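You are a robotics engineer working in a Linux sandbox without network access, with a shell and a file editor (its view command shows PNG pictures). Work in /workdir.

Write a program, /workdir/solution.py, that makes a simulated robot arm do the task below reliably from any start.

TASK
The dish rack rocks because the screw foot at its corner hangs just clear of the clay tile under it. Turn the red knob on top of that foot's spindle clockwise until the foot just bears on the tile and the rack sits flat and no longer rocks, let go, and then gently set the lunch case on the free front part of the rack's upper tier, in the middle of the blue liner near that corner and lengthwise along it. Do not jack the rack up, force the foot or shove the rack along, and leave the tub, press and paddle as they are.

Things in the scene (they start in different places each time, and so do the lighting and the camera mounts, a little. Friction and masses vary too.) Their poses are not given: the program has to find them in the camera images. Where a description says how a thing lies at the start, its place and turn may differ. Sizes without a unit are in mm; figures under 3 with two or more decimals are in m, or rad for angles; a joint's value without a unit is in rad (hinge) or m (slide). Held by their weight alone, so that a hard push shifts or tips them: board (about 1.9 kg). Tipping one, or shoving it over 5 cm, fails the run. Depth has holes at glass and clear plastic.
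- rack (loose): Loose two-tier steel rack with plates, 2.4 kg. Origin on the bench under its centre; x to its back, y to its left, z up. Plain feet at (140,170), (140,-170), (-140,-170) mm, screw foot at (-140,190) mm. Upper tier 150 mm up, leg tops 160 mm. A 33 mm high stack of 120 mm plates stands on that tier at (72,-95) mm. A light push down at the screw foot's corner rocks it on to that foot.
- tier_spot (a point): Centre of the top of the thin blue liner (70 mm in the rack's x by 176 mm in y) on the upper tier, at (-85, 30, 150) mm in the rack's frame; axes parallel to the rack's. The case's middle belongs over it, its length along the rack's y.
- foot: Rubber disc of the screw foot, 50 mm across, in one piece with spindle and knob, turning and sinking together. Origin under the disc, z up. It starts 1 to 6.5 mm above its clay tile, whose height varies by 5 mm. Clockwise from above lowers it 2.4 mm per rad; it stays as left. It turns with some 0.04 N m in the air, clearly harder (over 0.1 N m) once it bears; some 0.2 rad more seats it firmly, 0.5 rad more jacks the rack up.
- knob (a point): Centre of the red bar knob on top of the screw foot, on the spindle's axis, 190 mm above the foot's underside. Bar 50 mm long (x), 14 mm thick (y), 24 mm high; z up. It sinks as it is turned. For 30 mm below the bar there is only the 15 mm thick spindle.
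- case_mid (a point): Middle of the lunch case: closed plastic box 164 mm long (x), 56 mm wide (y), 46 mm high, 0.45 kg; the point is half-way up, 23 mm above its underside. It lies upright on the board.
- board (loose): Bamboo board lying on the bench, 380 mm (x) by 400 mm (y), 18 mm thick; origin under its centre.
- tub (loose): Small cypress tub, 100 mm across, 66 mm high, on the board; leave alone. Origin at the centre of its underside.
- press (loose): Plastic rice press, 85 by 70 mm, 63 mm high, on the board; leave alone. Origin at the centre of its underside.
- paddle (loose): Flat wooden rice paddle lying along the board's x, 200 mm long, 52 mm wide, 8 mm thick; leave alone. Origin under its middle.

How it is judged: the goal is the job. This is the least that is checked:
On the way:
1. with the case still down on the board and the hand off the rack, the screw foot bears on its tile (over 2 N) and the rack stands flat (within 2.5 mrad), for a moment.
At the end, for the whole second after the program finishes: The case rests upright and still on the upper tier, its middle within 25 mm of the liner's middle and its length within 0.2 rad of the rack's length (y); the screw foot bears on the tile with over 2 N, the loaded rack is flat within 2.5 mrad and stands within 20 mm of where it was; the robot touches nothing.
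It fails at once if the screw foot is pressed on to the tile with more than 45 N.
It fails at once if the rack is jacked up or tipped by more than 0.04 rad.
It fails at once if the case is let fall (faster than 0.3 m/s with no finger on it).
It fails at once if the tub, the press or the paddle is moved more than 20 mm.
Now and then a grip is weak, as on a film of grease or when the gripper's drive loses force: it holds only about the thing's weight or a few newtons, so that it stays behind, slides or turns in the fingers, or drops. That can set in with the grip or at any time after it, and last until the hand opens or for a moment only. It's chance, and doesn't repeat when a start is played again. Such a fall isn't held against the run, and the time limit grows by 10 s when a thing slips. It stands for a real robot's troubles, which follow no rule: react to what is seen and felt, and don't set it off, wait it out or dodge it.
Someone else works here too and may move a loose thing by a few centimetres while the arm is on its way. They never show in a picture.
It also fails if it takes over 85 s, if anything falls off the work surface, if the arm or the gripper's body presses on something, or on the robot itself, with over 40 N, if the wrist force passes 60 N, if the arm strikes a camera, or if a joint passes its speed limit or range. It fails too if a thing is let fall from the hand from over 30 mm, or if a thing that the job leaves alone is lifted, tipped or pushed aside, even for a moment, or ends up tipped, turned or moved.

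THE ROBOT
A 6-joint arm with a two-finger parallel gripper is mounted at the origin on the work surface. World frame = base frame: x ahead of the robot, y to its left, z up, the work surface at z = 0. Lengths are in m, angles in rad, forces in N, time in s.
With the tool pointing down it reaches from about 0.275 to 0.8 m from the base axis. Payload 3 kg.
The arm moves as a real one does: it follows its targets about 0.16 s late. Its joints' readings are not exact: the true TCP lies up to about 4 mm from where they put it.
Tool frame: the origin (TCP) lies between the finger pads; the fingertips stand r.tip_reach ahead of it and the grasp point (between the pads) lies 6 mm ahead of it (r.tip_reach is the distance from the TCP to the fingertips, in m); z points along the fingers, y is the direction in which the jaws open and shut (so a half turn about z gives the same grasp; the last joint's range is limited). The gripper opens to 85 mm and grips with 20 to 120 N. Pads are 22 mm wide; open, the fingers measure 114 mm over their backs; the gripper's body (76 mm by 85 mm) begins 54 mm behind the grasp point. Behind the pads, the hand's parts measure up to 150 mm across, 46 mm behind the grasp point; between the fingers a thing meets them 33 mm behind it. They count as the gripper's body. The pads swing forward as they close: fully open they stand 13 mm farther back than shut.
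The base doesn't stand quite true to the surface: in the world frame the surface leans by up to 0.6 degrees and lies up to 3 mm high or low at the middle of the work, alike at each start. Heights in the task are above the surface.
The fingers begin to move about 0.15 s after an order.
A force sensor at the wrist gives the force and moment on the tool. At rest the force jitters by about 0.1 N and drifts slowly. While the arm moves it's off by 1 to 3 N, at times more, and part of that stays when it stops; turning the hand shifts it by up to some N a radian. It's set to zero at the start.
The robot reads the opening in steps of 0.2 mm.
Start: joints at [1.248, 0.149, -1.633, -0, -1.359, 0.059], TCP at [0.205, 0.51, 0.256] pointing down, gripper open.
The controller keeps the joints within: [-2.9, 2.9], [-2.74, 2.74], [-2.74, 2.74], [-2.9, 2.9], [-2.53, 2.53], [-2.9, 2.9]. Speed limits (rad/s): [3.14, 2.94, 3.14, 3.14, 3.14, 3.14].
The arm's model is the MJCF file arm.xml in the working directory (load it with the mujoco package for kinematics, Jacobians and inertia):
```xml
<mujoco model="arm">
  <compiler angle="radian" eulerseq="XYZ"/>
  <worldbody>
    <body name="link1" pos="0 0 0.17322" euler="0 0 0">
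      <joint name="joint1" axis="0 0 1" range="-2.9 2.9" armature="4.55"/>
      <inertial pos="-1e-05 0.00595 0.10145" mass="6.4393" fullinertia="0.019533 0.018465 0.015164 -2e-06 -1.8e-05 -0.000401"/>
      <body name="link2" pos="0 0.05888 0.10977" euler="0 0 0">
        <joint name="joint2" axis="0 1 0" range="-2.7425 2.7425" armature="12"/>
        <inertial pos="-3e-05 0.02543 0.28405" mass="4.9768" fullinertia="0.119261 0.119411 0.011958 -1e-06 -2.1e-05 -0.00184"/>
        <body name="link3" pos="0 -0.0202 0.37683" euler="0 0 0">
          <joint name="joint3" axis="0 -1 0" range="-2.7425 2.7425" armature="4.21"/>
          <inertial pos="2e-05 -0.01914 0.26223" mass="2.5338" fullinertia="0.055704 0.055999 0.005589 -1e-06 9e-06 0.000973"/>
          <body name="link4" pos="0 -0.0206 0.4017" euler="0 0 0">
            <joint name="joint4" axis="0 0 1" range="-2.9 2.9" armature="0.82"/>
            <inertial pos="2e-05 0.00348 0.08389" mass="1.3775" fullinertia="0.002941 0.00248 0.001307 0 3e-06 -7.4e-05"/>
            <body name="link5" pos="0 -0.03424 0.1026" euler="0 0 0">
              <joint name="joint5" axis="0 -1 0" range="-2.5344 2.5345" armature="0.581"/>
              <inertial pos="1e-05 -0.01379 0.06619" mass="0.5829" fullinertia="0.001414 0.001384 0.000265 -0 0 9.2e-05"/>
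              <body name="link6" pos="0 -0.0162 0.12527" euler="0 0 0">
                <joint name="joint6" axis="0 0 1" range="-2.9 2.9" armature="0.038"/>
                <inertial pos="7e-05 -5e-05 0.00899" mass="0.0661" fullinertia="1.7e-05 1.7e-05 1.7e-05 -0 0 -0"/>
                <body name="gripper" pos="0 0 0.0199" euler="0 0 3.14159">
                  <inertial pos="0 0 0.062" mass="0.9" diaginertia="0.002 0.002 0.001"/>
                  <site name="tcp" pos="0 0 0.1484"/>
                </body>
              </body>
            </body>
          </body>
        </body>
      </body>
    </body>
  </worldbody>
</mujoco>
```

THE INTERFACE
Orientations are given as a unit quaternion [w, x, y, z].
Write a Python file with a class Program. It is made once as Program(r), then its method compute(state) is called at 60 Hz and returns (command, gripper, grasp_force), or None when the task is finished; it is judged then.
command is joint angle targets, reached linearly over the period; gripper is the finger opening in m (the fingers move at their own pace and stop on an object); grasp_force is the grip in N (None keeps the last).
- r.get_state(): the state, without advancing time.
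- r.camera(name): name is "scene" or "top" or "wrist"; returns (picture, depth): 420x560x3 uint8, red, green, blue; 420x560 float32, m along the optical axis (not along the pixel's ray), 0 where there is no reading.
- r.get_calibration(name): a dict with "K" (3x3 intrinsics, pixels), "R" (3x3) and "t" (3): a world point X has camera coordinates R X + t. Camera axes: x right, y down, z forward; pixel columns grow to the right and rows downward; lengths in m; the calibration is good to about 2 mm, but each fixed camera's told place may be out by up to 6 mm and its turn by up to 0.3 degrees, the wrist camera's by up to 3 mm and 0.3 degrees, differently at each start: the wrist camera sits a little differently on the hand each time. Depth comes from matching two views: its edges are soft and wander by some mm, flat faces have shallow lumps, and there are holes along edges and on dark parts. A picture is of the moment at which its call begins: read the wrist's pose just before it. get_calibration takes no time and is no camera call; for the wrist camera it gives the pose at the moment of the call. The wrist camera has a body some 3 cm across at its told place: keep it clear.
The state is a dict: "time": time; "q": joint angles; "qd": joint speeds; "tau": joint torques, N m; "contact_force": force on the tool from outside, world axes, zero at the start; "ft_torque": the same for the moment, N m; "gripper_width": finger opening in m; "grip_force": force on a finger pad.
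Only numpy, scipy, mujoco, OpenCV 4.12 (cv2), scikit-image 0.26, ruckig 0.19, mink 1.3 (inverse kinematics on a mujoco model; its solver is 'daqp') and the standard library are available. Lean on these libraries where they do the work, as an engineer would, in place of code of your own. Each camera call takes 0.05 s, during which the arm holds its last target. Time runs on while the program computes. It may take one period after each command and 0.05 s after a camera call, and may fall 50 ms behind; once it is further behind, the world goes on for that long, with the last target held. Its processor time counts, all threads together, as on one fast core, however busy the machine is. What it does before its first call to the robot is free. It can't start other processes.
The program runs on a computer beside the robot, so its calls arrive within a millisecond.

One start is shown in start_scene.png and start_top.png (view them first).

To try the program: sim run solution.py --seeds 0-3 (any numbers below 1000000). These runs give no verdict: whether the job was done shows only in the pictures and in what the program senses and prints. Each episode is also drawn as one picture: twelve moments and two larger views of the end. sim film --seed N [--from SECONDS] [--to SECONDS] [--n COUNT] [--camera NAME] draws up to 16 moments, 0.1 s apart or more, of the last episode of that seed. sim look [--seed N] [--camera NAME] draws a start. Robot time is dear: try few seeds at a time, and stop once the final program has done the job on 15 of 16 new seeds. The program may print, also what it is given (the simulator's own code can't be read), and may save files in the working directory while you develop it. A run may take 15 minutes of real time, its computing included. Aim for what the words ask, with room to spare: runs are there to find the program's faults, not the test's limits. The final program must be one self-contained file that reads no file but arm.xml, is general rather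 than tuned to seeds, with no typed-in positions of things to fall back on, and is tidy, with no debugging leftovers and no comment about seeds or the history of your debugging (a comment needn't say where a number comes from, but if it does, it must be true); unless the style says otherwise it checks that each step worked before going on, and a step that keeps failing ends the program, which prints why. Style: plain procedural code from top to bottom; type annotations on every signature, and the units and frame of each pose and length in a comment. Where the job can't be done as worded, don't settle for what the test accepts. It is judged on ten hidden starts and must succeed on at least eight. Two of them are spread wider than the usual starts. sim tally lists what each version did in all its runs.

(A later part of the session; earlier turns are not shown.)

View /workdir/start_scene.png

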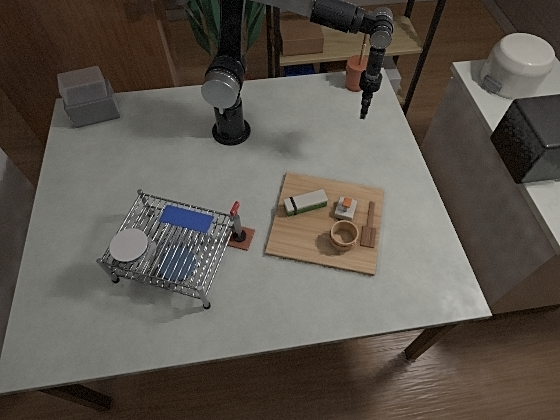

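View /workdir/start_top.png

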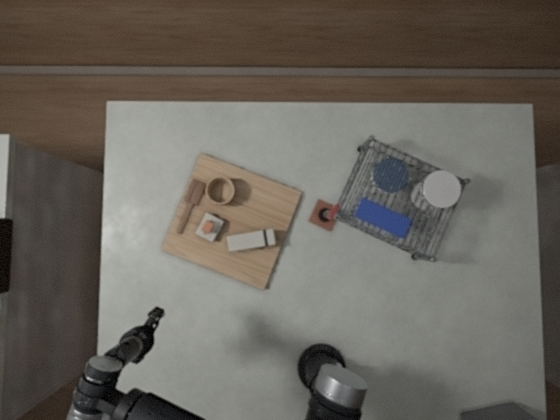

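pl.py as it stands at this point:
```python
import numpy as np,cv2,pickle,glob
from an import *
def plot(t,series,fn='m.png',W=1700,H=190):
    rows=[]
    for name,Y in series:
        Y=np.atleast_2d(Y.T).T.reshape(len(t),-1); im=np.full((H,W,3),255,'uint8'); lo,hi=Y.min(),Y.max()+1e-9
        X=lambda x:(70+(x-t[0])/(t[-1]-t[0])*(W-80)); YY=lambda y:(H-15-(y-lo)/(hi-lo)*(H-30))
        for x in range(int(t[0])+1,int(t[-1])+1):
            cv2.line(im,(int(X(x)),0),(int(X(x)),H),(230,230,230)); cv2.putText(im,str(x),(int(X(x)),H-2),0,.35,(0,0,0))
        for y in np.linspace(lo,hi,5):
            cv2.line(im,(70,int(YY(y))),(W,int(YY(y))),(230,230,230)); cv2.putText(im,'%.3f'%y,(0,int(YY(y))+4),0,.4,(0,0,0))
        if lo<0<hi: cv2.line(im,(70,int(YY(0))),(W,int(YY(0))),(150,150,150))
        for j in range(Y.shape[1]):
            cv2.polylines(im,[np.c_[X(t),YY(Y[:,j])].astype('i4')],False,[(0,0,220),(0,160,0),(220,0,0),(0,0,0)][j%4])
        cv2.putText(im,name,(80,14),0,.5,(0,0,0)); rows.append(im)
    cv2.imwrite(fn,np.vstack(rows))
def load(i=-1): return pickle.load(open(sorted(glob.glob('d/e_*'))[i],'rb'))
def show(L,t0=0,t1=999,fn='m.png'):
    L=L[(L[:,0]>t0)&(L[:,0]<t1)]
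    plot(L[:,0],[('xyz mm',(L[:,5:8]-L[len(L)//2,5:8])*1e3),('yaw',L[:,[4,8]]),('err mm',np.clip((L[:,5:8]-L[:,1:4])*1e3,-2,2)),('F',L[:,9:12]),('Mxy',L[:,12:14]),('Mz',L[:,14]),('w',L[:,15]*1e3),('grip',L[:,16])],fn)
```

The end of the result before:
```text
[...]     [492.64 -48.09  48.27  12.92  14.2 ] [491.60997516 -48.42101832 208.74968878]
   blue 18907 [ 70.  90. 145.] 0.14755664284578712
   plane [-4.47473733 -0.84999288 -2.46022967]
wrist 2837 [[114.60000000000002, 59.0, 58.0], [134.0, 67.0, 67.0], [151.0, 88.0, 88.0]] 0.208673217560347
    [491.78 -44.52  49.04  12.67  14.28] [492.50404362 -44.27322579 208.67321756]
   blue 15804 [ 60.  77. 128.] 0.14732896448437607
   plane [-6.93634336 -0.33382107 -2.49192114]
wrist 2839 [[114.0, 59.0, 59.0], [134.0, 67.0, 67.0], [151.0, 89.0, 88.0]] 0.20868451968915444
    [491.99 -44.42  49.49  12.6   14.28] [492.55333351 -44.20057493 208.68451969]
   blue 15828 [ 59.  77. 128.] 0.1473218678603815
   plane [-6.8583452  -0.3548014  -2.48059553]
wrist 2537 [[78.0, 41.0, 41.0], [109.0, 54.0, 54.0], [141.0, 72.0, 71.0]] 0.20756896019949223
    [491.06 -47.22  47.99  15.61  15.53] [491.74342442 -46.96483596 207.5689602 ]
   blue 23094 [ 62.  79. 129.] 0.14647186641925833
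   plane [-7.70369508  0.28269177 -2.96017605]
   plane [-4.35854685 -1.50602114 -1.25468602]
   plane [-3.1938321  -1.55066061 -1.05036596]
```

```bash
cd /workdir; cat base.py > e2.py; cat >> e2.py <<'E'
def knob(a,n):
    c=a.r.get_calibration(n); im,d=a.r.camera(n)
    K=c['K'];v,u=np.mgrid[:420,:560]
    ray=np.stack([(u-K[0,2])/K[0,0],(v-K[1,2])/K[1,1],0*d+1],-1)@c['R']; eye=-c['R'].T@c['t']; P=eye+ray*d[...,None];z=P[...,2]
    f=im.astype('f4')+1
    m=(f[...,0]>1.4*f[...,1])&(f[...,0]>1.4*f[...,2])&(f[...,0]>40)&(z>.17)&(z<.23)&(d>0)&(abs(P[...,0]-.49)<.2)&(abs(P[...,1])<.3)
    top=np.percentile(z[m],70)
    m2=(m&(z>top-.004)).astype('u1'); m2=cv2.morphologyEx(m2,cv2.MORPH_CLOSE,np.ones((3,3)))
    N,lab,s,_=cv2.connectedComponentsWithStats(m2); ray=ray[lab==1+np.argmax(s[1:,4])]; p=eye+ray*((top-eye[2])/ray[:,2:])
    (x,y),(w,l),an=cv2.minAreaRect((p[:,:2]*1000).astype('f4'))
    an=np.radians(an)+(np.pi/2 if l>w else 0)
    print(a.state['time'],n,np.round([x,y,top*1e3,w,l,an],2))
    return np.array([x/1e3,y/1e3,top,an])
def push(a,k):
    a.opening=0
    yield from move(a,[k[0],k[1],k[2]+.025+.008,a.pose[3]],v=.1); yield from hold(a,.6)
    f0=a.state['contact_force'][2]
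    while a.state['contact_force'][2]-f0<8 and a.pose[2]>k[2]+.01: yield from step(a,a.pose-[0,0,.004/60,0])
    yield from hold(a,.3)
    yield from move(a,[k[0],k[1],k[2]+.025+.004,a.pose[3]],v=.01)
    yield from move(a,[k[0],k[1],k[2]+.045,a.pose[3]],v=.1)
def run(a):
    k=knob(a,'top')
    az=np.arctan2(k[1],k[0])
    yaw=k[3]+np.pi*np.floor((az+2.75-k[3])/np.pi)
    yield from move(a,[*a.pose[:2],.30,a.pose[3]])
    a.opening=.04
    yield from move(a,[k[0],k[1],.30,max(yaw-np.pi,az-2.75)])
    yield from hold(a,.4)
    k=knob(a,'wrist')
    yaw=k[3]+np.pi*np.round((yaw-k[3])/np.pi)
    other=max(yaw-np.pi,az-2.75)
    z=k[2]+.045
    yield from move(a,[k[0],k[1],z,other]); yield from hold(a,.7)
    k1=knob(a,'wrist')
    yield from move(a,[k[0],k[1],z,yaw]); yield from hold(a,.4)
    k2=knob(a,'wrist')
    k=(k1+k2)/2; yaw=k2[3]+np.pi*np.round((yaw-k2[3])/np.pi)
    yield from push(a,k)
    a.opening=.03
    yield from move(a,[k[0],k[1],z,yaw]); yield from hold(a,.4)
    yield from move(a,[k[0],k[1],k[2]-.017+.025,yaw],v=.05); yield from hold(a,.8)
    knob(a,'wrist')
    m0=a.state['ft_torque'][2]
    for w in np.linspace(.03,.008,60):
        a.opening=w; yield from step(a,a.pose)
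    yield from hold(a,.8)
    knob(a,'wrist')
    T=[]; t0=None
    for i in range(700):
        T.append(a.state['ft_torque'][2]-m0)
        if i>40 and t0 is None and np.mean(T[-6:])>.1: t0=i; print('bear',i*.3/60)
        if t0 and i>t0+70: break
        if a.cfg.q[5]>2.85 or np.linalg.norm(a.state['contact_force'])>20: break
        yield from step(a,a.pose+np.array([0,0,-.0024,-1])*.3/60)
    yield from hold(a,.8)
    knob(a,'wrist')
    a.opening=.03
    yield from hold(a,1)
    knob(a,'wrist')
    yield from move(a,a.pose+[0,0,.035,0]); yield from hold(a,.5)
    k[2]=knob(a,'wrist')[2]
    yield from push(a,k)
E
sim run e2.py --seeds 1; python -c "
from pl import *
L,I=load();show(L,8)"
```

View /workdir/m.png

```text
seed 1: ran (31.22 s)
  peaks (forces smoothed over 0.04 s; joint_speed as a share of its limit): {'wrist_N': 14.78, 'joint_speed': 0.56}
  printed:
    0.0 top [ 4.8744e+02 -3.5120e+01  2.0191e+02  4.0890e+01  1.1070e+01  1.3000e-01]
    3.85 wrist [ 4.9285e+02 -4.7830e+01  2.0889e+02  4.8080e+01  1.2630e+01  2.5000e-01]
    5.2333 wrist [ 4.9263e+02 -4.8090e+01  2.0879e+02  4.8330e+01  1.2930e+01  2.5000e-01]
    7.9167 wrist [ 4.9170e+02 -4.4460e+01  2.0867e+02  4.8920e+01  1.2840e+01  2.5000e-01]
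    15.6167 wrist [ 4.9203e+02 -4.4060e+01  2.0867e+02  4.9820e+01  1.3100e+01  2.6000e-01]
    17.4667 wrist [ 4.9229e+02 -4.4630e+01  2.0868e+02  5.0170e+01  1.3880e+01  3.1000e-01]
    bear 0.9849999999999999
    22.7833 wrist [494.68 -45.85 206.62  14.24  50.54   2.11]
    23.8333 wrist [495.12 -44.94 206.53  13.19  50.21   2.06]
    24.9667 wrist [495.22 -45.02 206.59  12.97  49.1    2.07]
seed 1 drawn, picture: /workdir/pics/film_5_1.png
1 run
```

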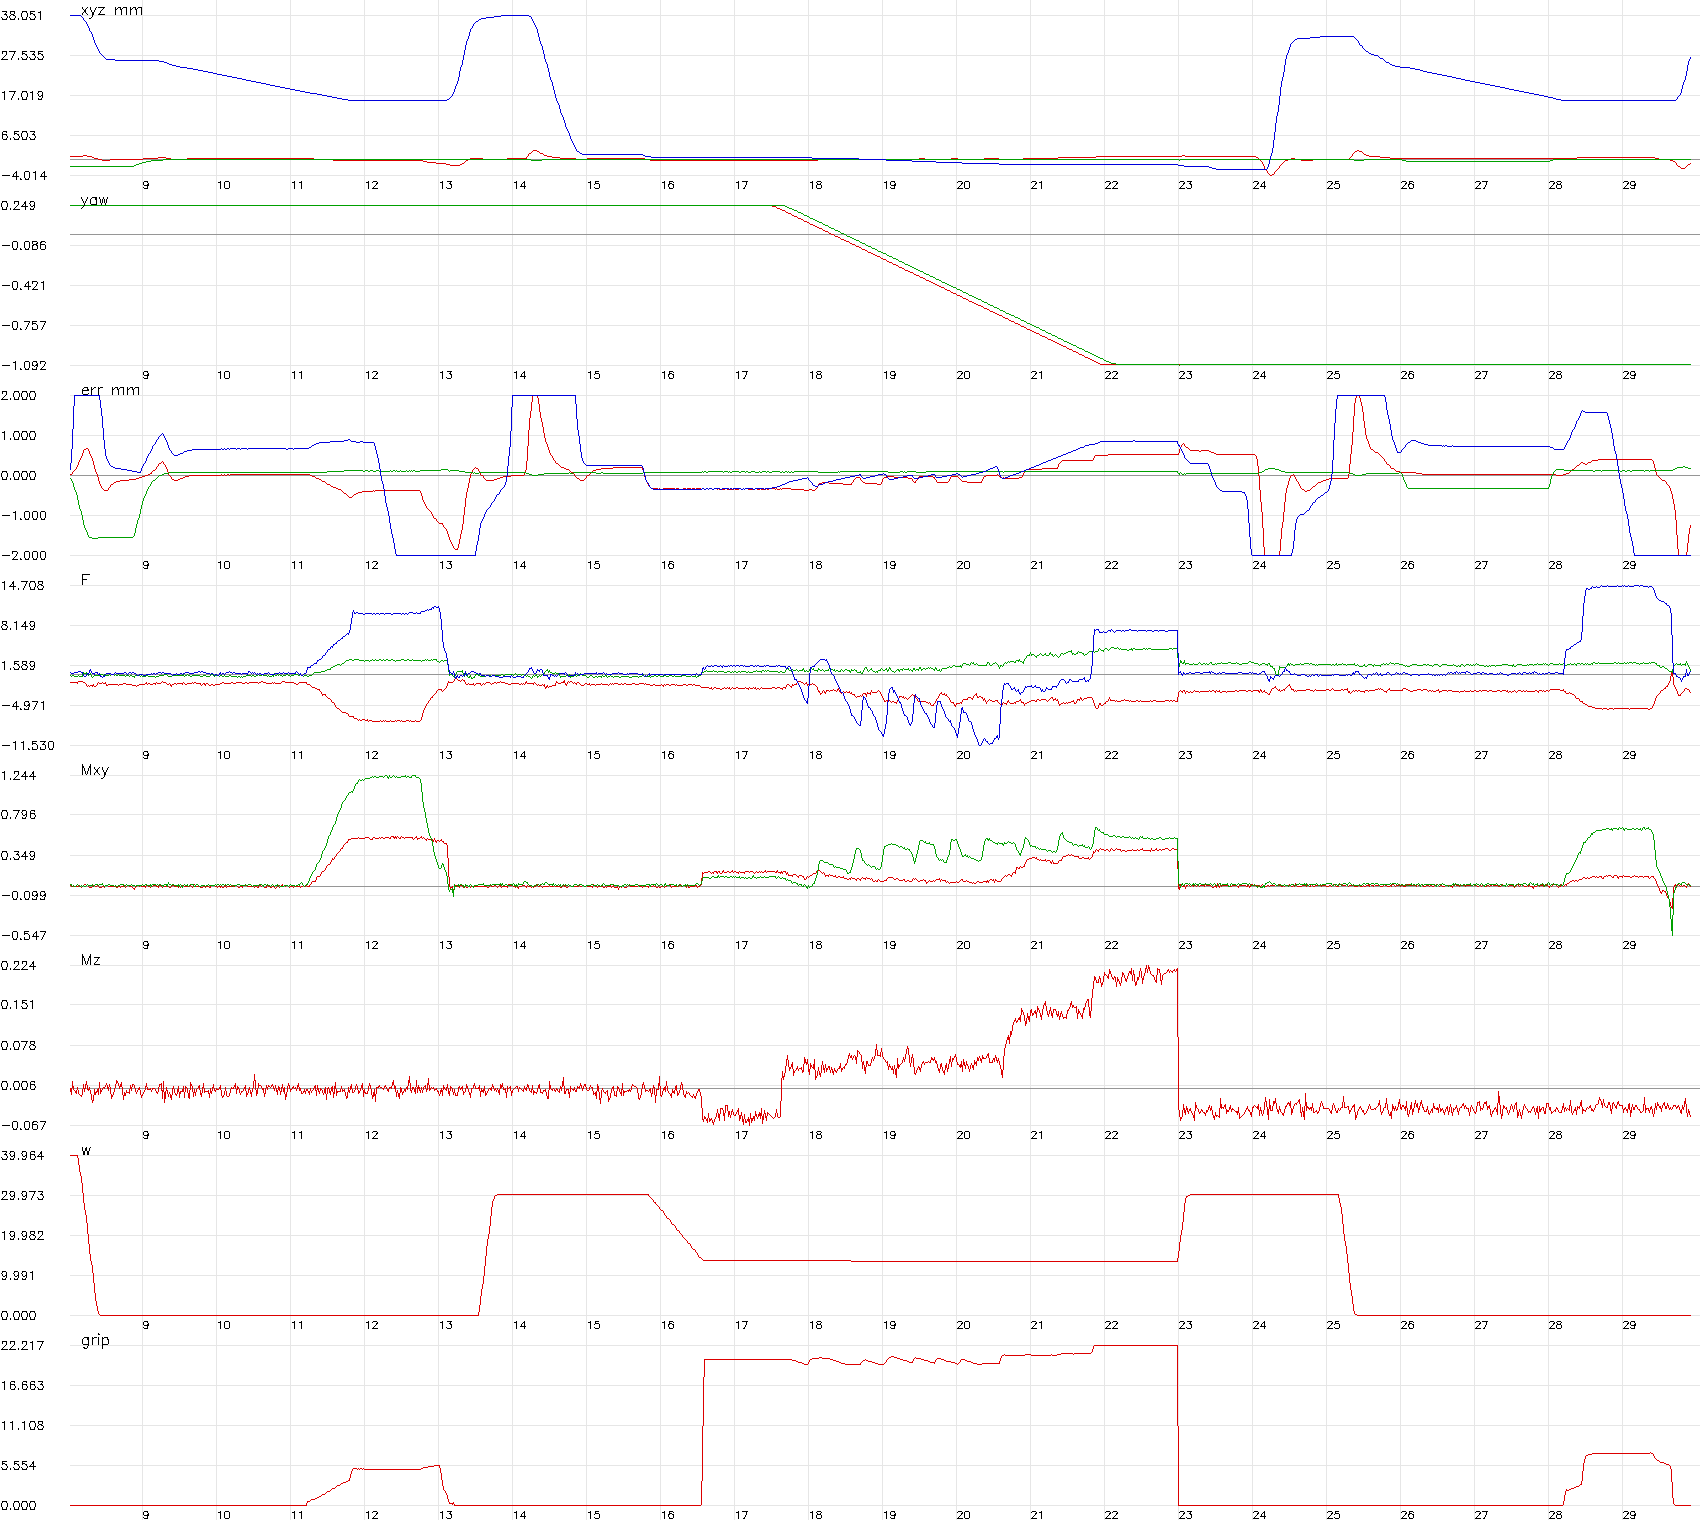

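```bash
cd /workdir; cat > solution.py <<'E'
"""Level the dish rack with its screw foot, then set the lunch case on the blue liner.

Units are m, rad, N and s. Positions are in the world (robot base) frame unless a comment names
another. A hand pose is [x, y, z, yaw]: the TCP with the fingers pointing straight down, yaw being
the heading of the tool's x axis. Yaw is not wrapped, so it also says how far the wrist is wound.

Each step is a generator that yields one robot command per period; run() lists them in order.
"""
from collections import deque
from dataclasses import dataclass, field
from typing import Any, Callable, Generator, Optional

import cv2
import mink
import mujoco
import numpy as np
import ruckig

Command = tuple[np.ndarray, float, float]  # joint targets (rad), opening (m), grip (N)
Steps = Generator[Command, None, Any]

# Robot
PERIOD = 1 / 60                  # s
WRIST_RANGE = 2.78               # rad of yaw either side of the TCP's bearing from the base
REACH = (0.27, 0.82)             # m from the base axis
FULL_OPENING = 0.085             # m
TRAVEL_Z = 0.29                  # m, TCP height at which the hand and the case clear everything

# Rack (rack frame: x to its back, y to its left)
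LINER_SIZE = (0.176, 0.070)      # m
LINER_XY = np.array([-0.085, 0.030])    # m, rack frame
KNOB_XY = np.array([-0.140, 0.190])     # m, rack frame
SURVEY_XY = np.array([-0.150, 0.085])   # m, rack frame: TCP from which knob and liner both show
PITCH = 0.0024                   # m the foot sinks per rad

# Turning the knob
BAR_SIZE = (0.050, 0.014)        # m
KNOB_HOVER = 0.015               # m, fingertips above the bar's top while looking at it
KNOB_DEPTH = 0.020               # m, fingertips below the bar's top while turning it
KNOB_OPENING = 0.036             # m, while going on to and off the bar
SPANNER_OPENING = 0.0152         # m, a sliding fit on the bar
SPANNER_PLAY = 0.07              # rad the hand turns before it takes the bar along
TURN_RATE = 0.35                 # rad/s
AIR_TORQUE = 0.05                # N m expected with the foot in the air
BEARING_STEP = 0.045             # N m above the torque in the air that means the foot bears
SEATING_TURN = 0.10              # rad turned on after that
RISE_RANGE = (0.00012, 0.00058)  # m the rack's corner comes up with the foot seated but not jacking

# Carrying the case
CASE_SIZE = (0.164, 0.056)       # m
CASE_HEIGHT = 0.046              # m
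CASE_DEPTH = 0.037               # m, shut fingertips' reach below the case's top
CASE_OPENING = 0.076             # m
CASE_GRIP = 70.0                 # N
PLACE_TOLERANCE = 0.012          # m


class StepFailed(Exception):
    """A step could not be completed; the message says why."""


@dataclass
class Arm:
    """The robot, its latest readings and what it was last told."""
    robot: Any
    ik: mink.Configuration       # holds the joint targets
    probe: mujoco.MjData         # scratch data for forward kinematics
    state: dict
    target: np.ndarray = field(default_factory=lambda: np.zeros(4))  # hand pose
    velocity: np.ndarray = field(default_factory=lambda: np.zeros(4))  # of the target, per s
    opening: float = FULL_OPENING  # m
    grip: float = 20.0             # N
    wrenches: deque = field(default_factory=lambda: deque(maxlen=60))  # [N, N m], world axes


@dataclass
class View:
    """One picture with its geometry."""
    rgb: np.ndarray
    eye: np.ndarray      # m, camera centre
    rays: np.ndarray     # per pixel, world axes, scaled to unit depth
    points: np.ndarray   # m, per pixel, NaN without a depth reading


@dataclass
class Face:
    """A level rectangular top face."""
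    centre: np.ndarray   # m, [x, y, z]
    yaw: float           # rad, heading of the long side, up to a half turn
    size: np.ndarray     # m, [length, width]
    mask: np.ndarray     # its pixels in the view it was found in


@dataclass
class Rack:
    """The rack as seen in one view."""
    yaw: float           # rad, heading of the rack's x axis
    liner: Face
    knob: Face
    view: View


# ---------------------------------------------------------------- geometry

def turned(xy: np.ndarray, angle: float) -> np.ndarray:
    """Vectors xy (..., 2) turned anticlockwise by angle (rad)."""
    c, s = np.cos(angle), np.sin(angle)
    return np.asarray(xy) @ np.array([[c, s], [-s, c]])


def nearest_half_turn(angle: float, near: float) -> float:
    """The angle plus the number of half turns that brings it closest to near (rad)."""
    return angle + np.pi * np.round((near - angle) / np.pi)


def yaw_limits(xy: np.ndarray) -> tuple[float, float]:
    """Lowest and highest yaw (rad) that the last joint allows with the TCP over xy (m)."""
    bearing = np.arctan2(xy[1], xy[0])
    return bearing - WRIST_RANGE, bearing + WRIST_RANGE


def reachable_yaw(angle: float, near: float, xy: np.ndarray) -> float:
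    """The reachable yaw (rad) over xy (m) that is parallel to angle and closest to near."""
    low, high = yaw_limits(xy)
    return nearest_half_turn(angle, np.clip(near, low + np.pi / 2, high - np.pi / 2))


def rack_point(rack: Rack, xy: np.ndarray) -> np.ndarray:
    """World xy (m) of the point xy (m) given in the rack frame."""
    return rack.liner.centre[:2] + turned(xy - LINER_XY, rack.yaw)


# ---------------------------------------------------------------- motion

def hand_pose(arm: Arm) -> np.ndarray:
    """The hand pose according to the joint readings."""
    q = arm.state["q"]
    arm.probe.qpos[:] = q
    mujoco.mj_kinematics(arm.ik.model, arm.probe)
    tcp = arm.probe.site("tcp")
    return np.append(tcp.xpos, nearest_half_turn(np.arctan2(tcp.xmat[3], tcp.xmat[0]), q[0] - q[5]))


def wrench(arm: Arm, periods: int) -> np.ndarray:
    """Force (N) and moment (N m) on the tool in world axes, averaged over the last periods."""
    return np.mean(list(arm.wrenches)[-periods:], axis=0)


def command(arm: Arm, pose: np.ndarray) -> Command:
    """The command that makes the hand pose the target for this period."""
    arm.target = np.array(pose)
    task = mink.FrameTask("tcp", "site", position_cost=1.0, orientation_cost=0.5)
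    task.set_target(mink.SE3.from_rotation_and_translation(
        mink.SO3.from_rpy_radians(np.pi, 0.0, pose[3]), arm.target[:3]))
    for _ in range(2):
        arm.ik.integrate_inplace(mink.solve_ik(arm.ik, [task], PERIOD, "daqp", 1e-8), PERIOD)
    return arm.ik.q, arm.opening, arm.grip


def wait(arm: Arm, seconds: float) -> Steps:
    """Hold the present target."""
    arm.velocity = np.zeros(4)
    for _ in range(round(seconds / PERIOD)):
        yield command(arm, arm.target)


def move(arm: Arm, goal: Any, speed: float = 0.4, turn_rate: float = 2.0, accel: float = 1.2,
         stop: Optional[Callable[[], bool]] = None) -> Steps:
    """Move to the hand pose goal within speed (m/s), turn_rate (rad/s) and accel (m/s^2).

    Returns True on arrival, or False as soon as stop() holds.
    """
    if not REACH[0] < np.hypot(goal[0], goal[1]) < REACH[1]:
        raise StepFailed(f"the point {np.round(goal[:3], 3)} is out of reach")
    planner, plan, sample = ruckig.Ruckig(4, PERIOD), ruckig.InputParameter(4), ruckig.OutputParameter(4)
    plan.current_position, plan.current_velocity = list(arm.target), list(arm.velocity)
    plan.target_position = list(goal)
    plan.max_velocity = [speed] * 3 + [turn_rate]
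    plan.max_acceleration = [accel] * 3 + [6.0]
    plan.max_jerk = [8.0] * 3 + [40.0]
    plan.synchronization = ruckig.Synchronization.Phase
    while stop is None or not stop():
        result = planner.update(plan, sample)
        sample.pass_to_input(plan)
        arm.velocity = np.array(sample.new_velocity)
        yield command(arm, np.array(sample.new_position))
        if result != ruckig.Result.Working:
            return True
    return False


def move_to_height(arm: Arm, z: float, speed: float = 0.3,
                   stop: Optional[Callable[[], bool]] = None) -> Steps:
    """Move the TCP straight up or down to the height z (m); returns as move() does."""
    return (yield from move(arm, [*arm.target[:2], z, arm.target[3]], speed, stop=stop))


def settle(arm: Arm) -> Steps:
    """Wait until the arm has caught up with its target and stands still."""
    yield from wait(arm, 0.3)
    for _ in range(12):
        if np.abs(hand_pose(arm) - arm.target).max() < 0.0005:
            return
        yield from wait(arm, 0.05)


def lower_clear(arm: Arm, z: float, speed: float) -> Steps:
    """Lower the open hand to the TCP height z (m). If it meets something, back off and return False."""
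    start, zero = arm.target[2], wrench(arm, 10)
    clear = yield from move_to_height(arm, z, speed, lambda: wrench(arm, 2)[2] - zero[2] > 6.0)
    if not clear:
        print("the fingers met something on the way down")
        arm.target, arm.velocity = hand_pose(arm), np.zeros(4)
        yield from move_to_height(arm, start)
    yield from settle(arm)
    return clear


# ---------------------------------------------------------------- vision

def look(arm: Arm, camera: str) -> View:
    """Take a picture and work out the world point behind each pixel."""
    calibration = arm.robot.get_calibration(camera)
    rgb, depth = arm.robot.camera(camera)
    rows, columns = np.indices(depth.shape)
    to_world = np.linalg.inv(calibration["K"]).T @ calibration["R"]
    rays = (np.dstack([columns, rows, np.ones_like(rows)]) @ to_world).astype(np.float32)
    eye = (-calibration["R"].T @ calibration["t"]).astype(np.float32)
    points = eye + rays * np.where(depth > 0, depth, np.nan)[..., None]
    return View(rgb.astype(np.float32), eye, rays, points)


def coloured(view: View, channel: int, ratio: float) -> np.ndarray:
    """Pixels in which one colour channel outweighs both others by the ratio."""
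    others = np.maximum(view.rgb[..., channel - 1], view.rgb[..., channel - 2])
    return view.rgb[..., channel] > ratio * others + 4


def within(view: View, low: float, high: float) -> np.ndarray:
    """Pixels of the work area whose height lies between low and high (m)."""
    x, y, z = np.moveaxis(view.points, -1, 0)
    return (z > low) & (z < high) & (x > 0.1) & (x * x + y * y < 0.95 ** 2)


def blobs(mask: np.ndarray, min_pixels: int) -> list[np.ndarray]:
    """The connected parts of a mask, with pinholes closed."""
    closed = cv2.morphologyEx(mask.astype(np.uint8), cv2.MORPH_CLOSE, np.ones((3, 3), np.uint8))
    count, labels, stats, _ = cv2.connectedComponentsWithStats(closed)
    return [labels == i for i in range(1, count) if stats[i, cv2.CC_STAT_AREA] >= min_pixels]


def on_level(view: View, mask: np.ndarray, z: float) -> np.ndarray:
    """World xy (m) at which the masked pixels' rays cross the height z (m)."""
    rays = view.rays[mask]
    return view.eye[:2] + rays[:, :2] * (z - view.eye[2]) / rays[:, 2:]


def fit_face(view: View, mask: np.ndarray) -> Face:
    """The smallest level rectangle around the masked pixels."""
    z = float(np.nanmedian(view.points[mask][:, 2]))
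    centre, sides, degrees = cv2.minAreaRect(np.float32(1000 * on_level(view, mask, z)))
    yaw = np.radians(degrees) + (np.pi / 2 if sides[1] > sides[0] else 0.0)
    return Face(np.append(np.array(centre) / 1000, z), yaw, np.sort(sides)[::-1] / 1000, mask)


def best_fit(faces: list[Face], size: tuple[float, float], tolerance: float) -> Optional[Face]:
    """The face nearest to the size (m), if both its sides are within the tolerance (m)."""
    fitting = [face for face in faces if np.abs(face.size - size).max() < tolerance]
    return min(fitting, key=lambda face: np.abs(face.size - size).sum(), default=None)


def find_knob(view: View, tolerance: float = 0.006) -> Optional[Face]:
    """The top of the red bar, its size being right within the tolerance (m)."""
    faces = []
    for blob in blobs(coloured(view, 0, 1.35) & within(view, 0.17, 0.24), 12):
        top = np.nanpercentile(view.points[blob][:, 2], 70)
        faces += [fit_face(view, part) for part in blobs(blob & (view.points[..., 2] > top - 0.004), 8)]
    return best_fit(faces, BAR_SIZE, tolerance)


def liner_pixels(view: View) -> np.ndarray:
    """Blue pixels at the height of the upper tier."""
    return coloured(view, 2, 1.3) & within(view, 0.13, 0.17)


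def find_liner(view: View) -> Optional[Face]:
    """The blue liner, if all of it shows."""
    return best_fit([fit_face(view, blob) for blob in blobs(liner_pixels(view), 300)], LINER_SIZE, 0.016)


def find_rack(view: View, knob_tolerance: float = 0.008) -> Optional[Rack]:
    """The rack, if liner and knob both show and lie as they should to each other."""
    liner, knob = find_liner(view), find_knob(view, knob_tolerance)
    if liner is None or knob is None:
        return None
    to_knob = knob.centre - liner.centre
    rack = Rack(nearest_half_turn(liner.yaw, np.arctan2(to_knob[1], to_knob[0])) - np.pi / 2,
                liner, knob, view)
    return rack if np.linalg.norm(rack_point(rack, KNOB_XY) - knob.centre[:2]) < 0.025 else None


def find_case(view: View) -> Optional[Face]:
    """The top of the case, whether it lies on the board, the bench or the rack."""
    candidates = within(view, 0.025, 0.24) & ~coloured(view, 2, 1.2)
    heights = np.where(candidates, view.points[..., 2], np.nan)
    ray_step = np.linalg.norm(view.rays[0, 1] - view.rays[0, 0])
    faces = []
    for level in np.arange(0.036, 0.22, 0.005):
        area = np.prod(CASE_SIZE) / (ray_step * (view.eye[2] - level)) ** 2  # pixels, seen from above
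        layer = cv2.medianBlur((np.abs(heights - level) < 0.006).astype(np.uint8), 3)
        for blob in blobs(layer, int(0.4 * area)):
            face = fit_face(view, blob)
            if abs(face.centre[2] - level) < 0.003:
                faces.append(face)
    return best_fit(faces, CASE_SIZE, 0.016)


def corner_height(rack: Rack) -> float:
    """Height (m) of the liner's plane, extended to the screw foot's corner."""
    points = rack.view.points[rack.liner.mask]
    local = turned(points[:, :2] - rack.liner.centre[:2], -rack.yaw)  # m, rack axes
    inner = (np.abs(local) < np.array(LINER_SIZE[::-1]) / 2 - 0.008).all(axis=1)
    plane = np.linalg.lstsq(np.column_stack([local[inner], np.ones(inner.sum())]), points[inner, 2])[0]
    return float(plane @ np.append(KNOB_XY - LINER_XY, 1.0))


def search(arm: Arm, finder: Callable[[View], Any], name: str) -> Steps:
    """Return what the finder makes out in one of the fixed cameras."""
    for camera in ("top", "scene") * 2:
        found = finder(look(arm, camera))
        if found is not None:
            return found
        yield from wait(arm, 0.1)
    raise StepFailed(f"the {name} is not to be seen")


# ---------------------------------------------------------------- levelling the rack

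def survey_rack(arm: Arm, rack: Rack) -> Steps:
    """Return the rack as the wrist camera sees it from a set place in the rack's frame."""
    yield from move_to_height(arm, TRAVEL_Z)
    for _ in range(4):
        yield from move(arm, [*rack_point(rack, SURVEY_XY), TRAVEL_Z, rack.yaw])
        yield from settle(arm)
        seen = find_rack(look(arm, "wrist"))
        if seen is None:
            yield from move_to_height(arm, TRAVEL_Z + 0.15)
            yield from settle(arm)
            rack = find_rack(look(arm, "wrist"), 0.012) or rack
            continue
        rack = seen
        if np.linalg.norm(rack_point(rack, SURVEY_XY) - arm.target[:2]) < 0.002:
            return rack
    raise StepFailed("the wrist camera gets no steady view of the rack")


def view_knob(arm: Arm, knob: Face, yaw: float) -> Steps:
    """Hover over the knob at the yaw (rad); return it as seen from there, or None if it has gone."""
    z = knob.centre[2] + arm.robot.tip_reach + KNOB_HOVER
    yield from move(arm, [*knob.centre[:2], z, yaw])
    yield from settle(arm)
    seen = find_knob(look(arm, "wrist"))
    if seen is None or np.linalg.norm(seen.centre - knob.centre) > 0.012:
        return None
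    return seen


def centre_on_knob(arm: Arm, knob: Face) -> Steps:
    """Put the open fingers either side of the bar, the wrist wound back; returns whether it worked.

    The bar is viewed from two sides. The camera's error turns with the hand and the bar does not,
    so the two views give the spindle's place free of that error.
    """
    arm.opening = KNOB_OPENING
    low, high = yaw_limits(knob.centre)
    yaw = reachable_yaw(knob.yaw, high, knob.centre)
    far_yaw = max(yaw - np.pi, low)
    far = yield from view_knob(arm, knob, far_yaw)
    near = (yield from view_knob(arm, knob, yaw)) if far else None
    if near is None:
        return False
    error = np.linalg.solve(np.eye(2) - turned(np.eye(2), far_yaw - yaw).T,
                            near.centre[:2] - far.centre[:2])  # m, of the near view
    if np.linalg.norm(error) > 0.007:
        return False
    yield from move(arm, [*(near.centre[:2] - error), arm.target[2], nearest_half_turn(near.yaw, yaw)])
    return (yield from lower_clear(arm, near.centre[2] + arm.robot.tip_reach - KNOB_DEPTH, 0.04))


def turn_knob(arm: Arm, back_off: float) -> Steps:
    """Turn the knob clockwise until the foot is seated, or anticlockwise by back_off (rad) if given.

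    The fingers are a loose spanner, not a pinch: the bar slides down between them as it sinks,
    so the hand neither holds the rack up nor rocks it on to the foot.
    """
    zero, start = wrench(arm, 15), arm.target.copy()
    arm.opening = SPANNER_OPENING
    yield from wait(arm, 0.6)
    low, high = yaw_limits(start)
    history: list[tuple[float, float]] = []  # yaw (rad), torque (N m)

    def troubled() -> bool:
        pried_open = arm.state["gripper_width"] > SPANNER_OPENING + 0.003
        return pried_open or np.linalg.norm(wrench(arm, 4)[:3] - zero[:3]) > 16.0

    def bearing() -> bool:
        yaw, torque = hand_pose(arm)[3], wrench(arm, 4)[5] - zero[5]
        history.append((yaw, torque))
        # The sensor's zero drifts with yaw, so the torque is compared with that shortly before.
        before = [t for y, t in history if yaw + 0.15 < y < min(yaw + 0.5, start[3] - 2 * SPANNER_PLAY)]
        return torque > (np.median(before) if len(before) > 10 else AIR_TORQUE) + BEARING_STEP

    if back_off:
        end = min(start[3] + SPANNER_PLAY + back_off, high + 0.05)
    else:
        ran_out = yield from move(arm, [*start[:3], max(low, start[3] - 3.3) + SEATING_TURN],
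                                  turn_rate=TURN_RATE, stop=lambda: troubled() or bearing())
        end = arm.target[3] if ran_out else hand_pose(arm)[3] - SEATING_TURN
    if not (yield from move(arm, [*start[:3], end], turn_rate=TURN_RATE, stop=troubled)):
        print("the turn was broken off: the fingers gave way or the knob pushed back")
    yield from wait(arm, 0.25)
    print(f"turned the knob {start[3] - arm.target[3]:.2f} rad clockwise")
    arm.opening = KNOB_OPENING
    yield from wait(arm, 0.5)


def level_rack(arm: Arm, rack: Rack) -> Steps:
    """Seat the screw foot, and prove it by how far the rack's corner has come up. Returns the rack."""
    rack = yield from survey_rack(arm, rack)
    hanging_height, rise = corner_height(rack), 0.0  # m
    for _ in range(5):
        centred = yield from centre_on_knob(arm, rack.knob)
        if centred:
            back_off = (rise - np.mean(RISE_RANGE)) / PITCH if rise > RISE_RANGE[1] else 0.0
            yield from turn_knob(arm, back_off)
        rack = yield from survey_rack(arm, rack)
        if not centred:
            print("the knob was not where it had been seen")
            hanging_height = corner_height(rack) - rise
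            continue
        rise = corner_height(rack) - hanging_height
        print(f"the rack's corner has come up {1000 * rise:.2f} mm")
        if RISE_RANGE[0] < rise < RISE_RANGE[1]:
            return rack
    raise StepFailed("the screw foot could not be seated")


def run(arm: Arm) -> Steps:
    """The whole job."""
    yield from wait(arm, 0.1)
    rack = yield from search(arm, lambda view: find_rack(view, 0.02), "rack")
    rack = yield from level_rack(arm, rack)


class Program:
    """Hands the robot's state to run() and its commands to the robot."""

    def __init__(self, r: Any) -> None:
        model = mujoco.MjModel.from_xml_path("arm.xml")
        state = r.get_state()
        self.arm = Arm(r, mink.Configuration(model, state["q"]), mujoco.MjData(model), state)
        self.arm.target = hand_pose(self.arm)
        self.steps = run(self.arm)

    def compute(self, state: dict) -> Optional[Command]:
        self.arm.state = state
        self.arm.wrenches.append(np.append(state["contact_force"], state["ft_torque"]))
        try:
            return next(self.steps, None)
        except StepFailed as failure:
            print(f"giving up: {failure}")
            return None
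E
cat > rec.txt <<'E'

import pickle,time
class Rec:
    def __init__(s,r): s.r=r; s.ims=[]; s.tip_reach=r.tip_reach
    def get_state(s): return s.r.get_state()
    def get_calibration(s,n): return s.r.get_calibration(n)
    def camera(s,n):
        c=s.r.get_calibration(n); st=s.r.get_state(); o=s.r.camera(n); s.ims.append((n,st,c)+tuple(o)); return o
_P=Program; _print=print
def print(*a): _print('%.1f'%G.arm.state['time'],*a)
class Program(_P):
    def __init__(s,r):
        global G; G=s
        s.rec=Rec(r); _P.__init__(s,s.rec); s.log=[]; s.id=time.time_ns()
    def compute(s,st):
        o=_P.compute(s,st)
        s.log.append(np.r_[st['time'],s.arm.target,hand_pose(s.arm),st['contact_force'],st['ft_torque'],st['gripper_width'],st['grip_force'],st['q']])
        if o is None: pickle.dump((np.array(s.log),s.rec.ims),open('d/e_%d.pkl'%s.id,'wb')); print('log',s.id)
        return o
E
cat solution.py rec.txt > dev.py; cat >> dev.py <<'E'
def run(arm):
    yield from wait(arm, 0.1)
    rack = yield from search(arm, lambda view: find_rack(view, 0.02), "rack")
    rack = yield from survey_rack(arm, rack)
    h0=corner_height(rack); k0=rack.knob
    for i in range(3):
        print((yield from centre_on_knob(arm,rack.knob)))
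        yield from turn_knob(arm,0.0 if i<2 else .3)
        rack = yield from survey_rack(arm, rack)
        print('rise',1e3*(corner_height(rack)-h0),'knob',1e3*(rack.knob.centre-k0.centre),(k0.yaw-rack.knob.yaw)%np.pi)
E
sim run dev.py --seeds 2; python -c "
from pl import *
L,I=load();show(L,10,42)"
```

View /workdir/m.png

```text
seed 2: ran (46.5 s)
  peaks (forces smoothed over 0.04 s; joint_speed as a share of its limit): {'wrist_N': 7.2, 'joint_speed': 0.68}
  printed:
    10.7 True
    18.9 turned the knob 2.49 rad clockwise
    22.3 rise 0.18289110963806698 knob [ 0.21273804  0.2312851  -5.55545092] 2.4360214622211953
    28.9 True
    30.4 turned the knob 0.17 rad clockwise
    33.0 rise 0.46388879567479946 knob [ 0.48190308  0.31446266 -5.53224981] 2.531306037072868
    40.2 True
    42.3 turned the knob -0.37 rad clockwise
    45.1 rise 0.012824693648327834 knob [ 0.36587524  0.07489204 -5.35678864] 2.2096243403198237
    45.1 log 1799217586635065012
seed 2 drawn, picture: /workdir/pics/film_6_2.png
1 run
```

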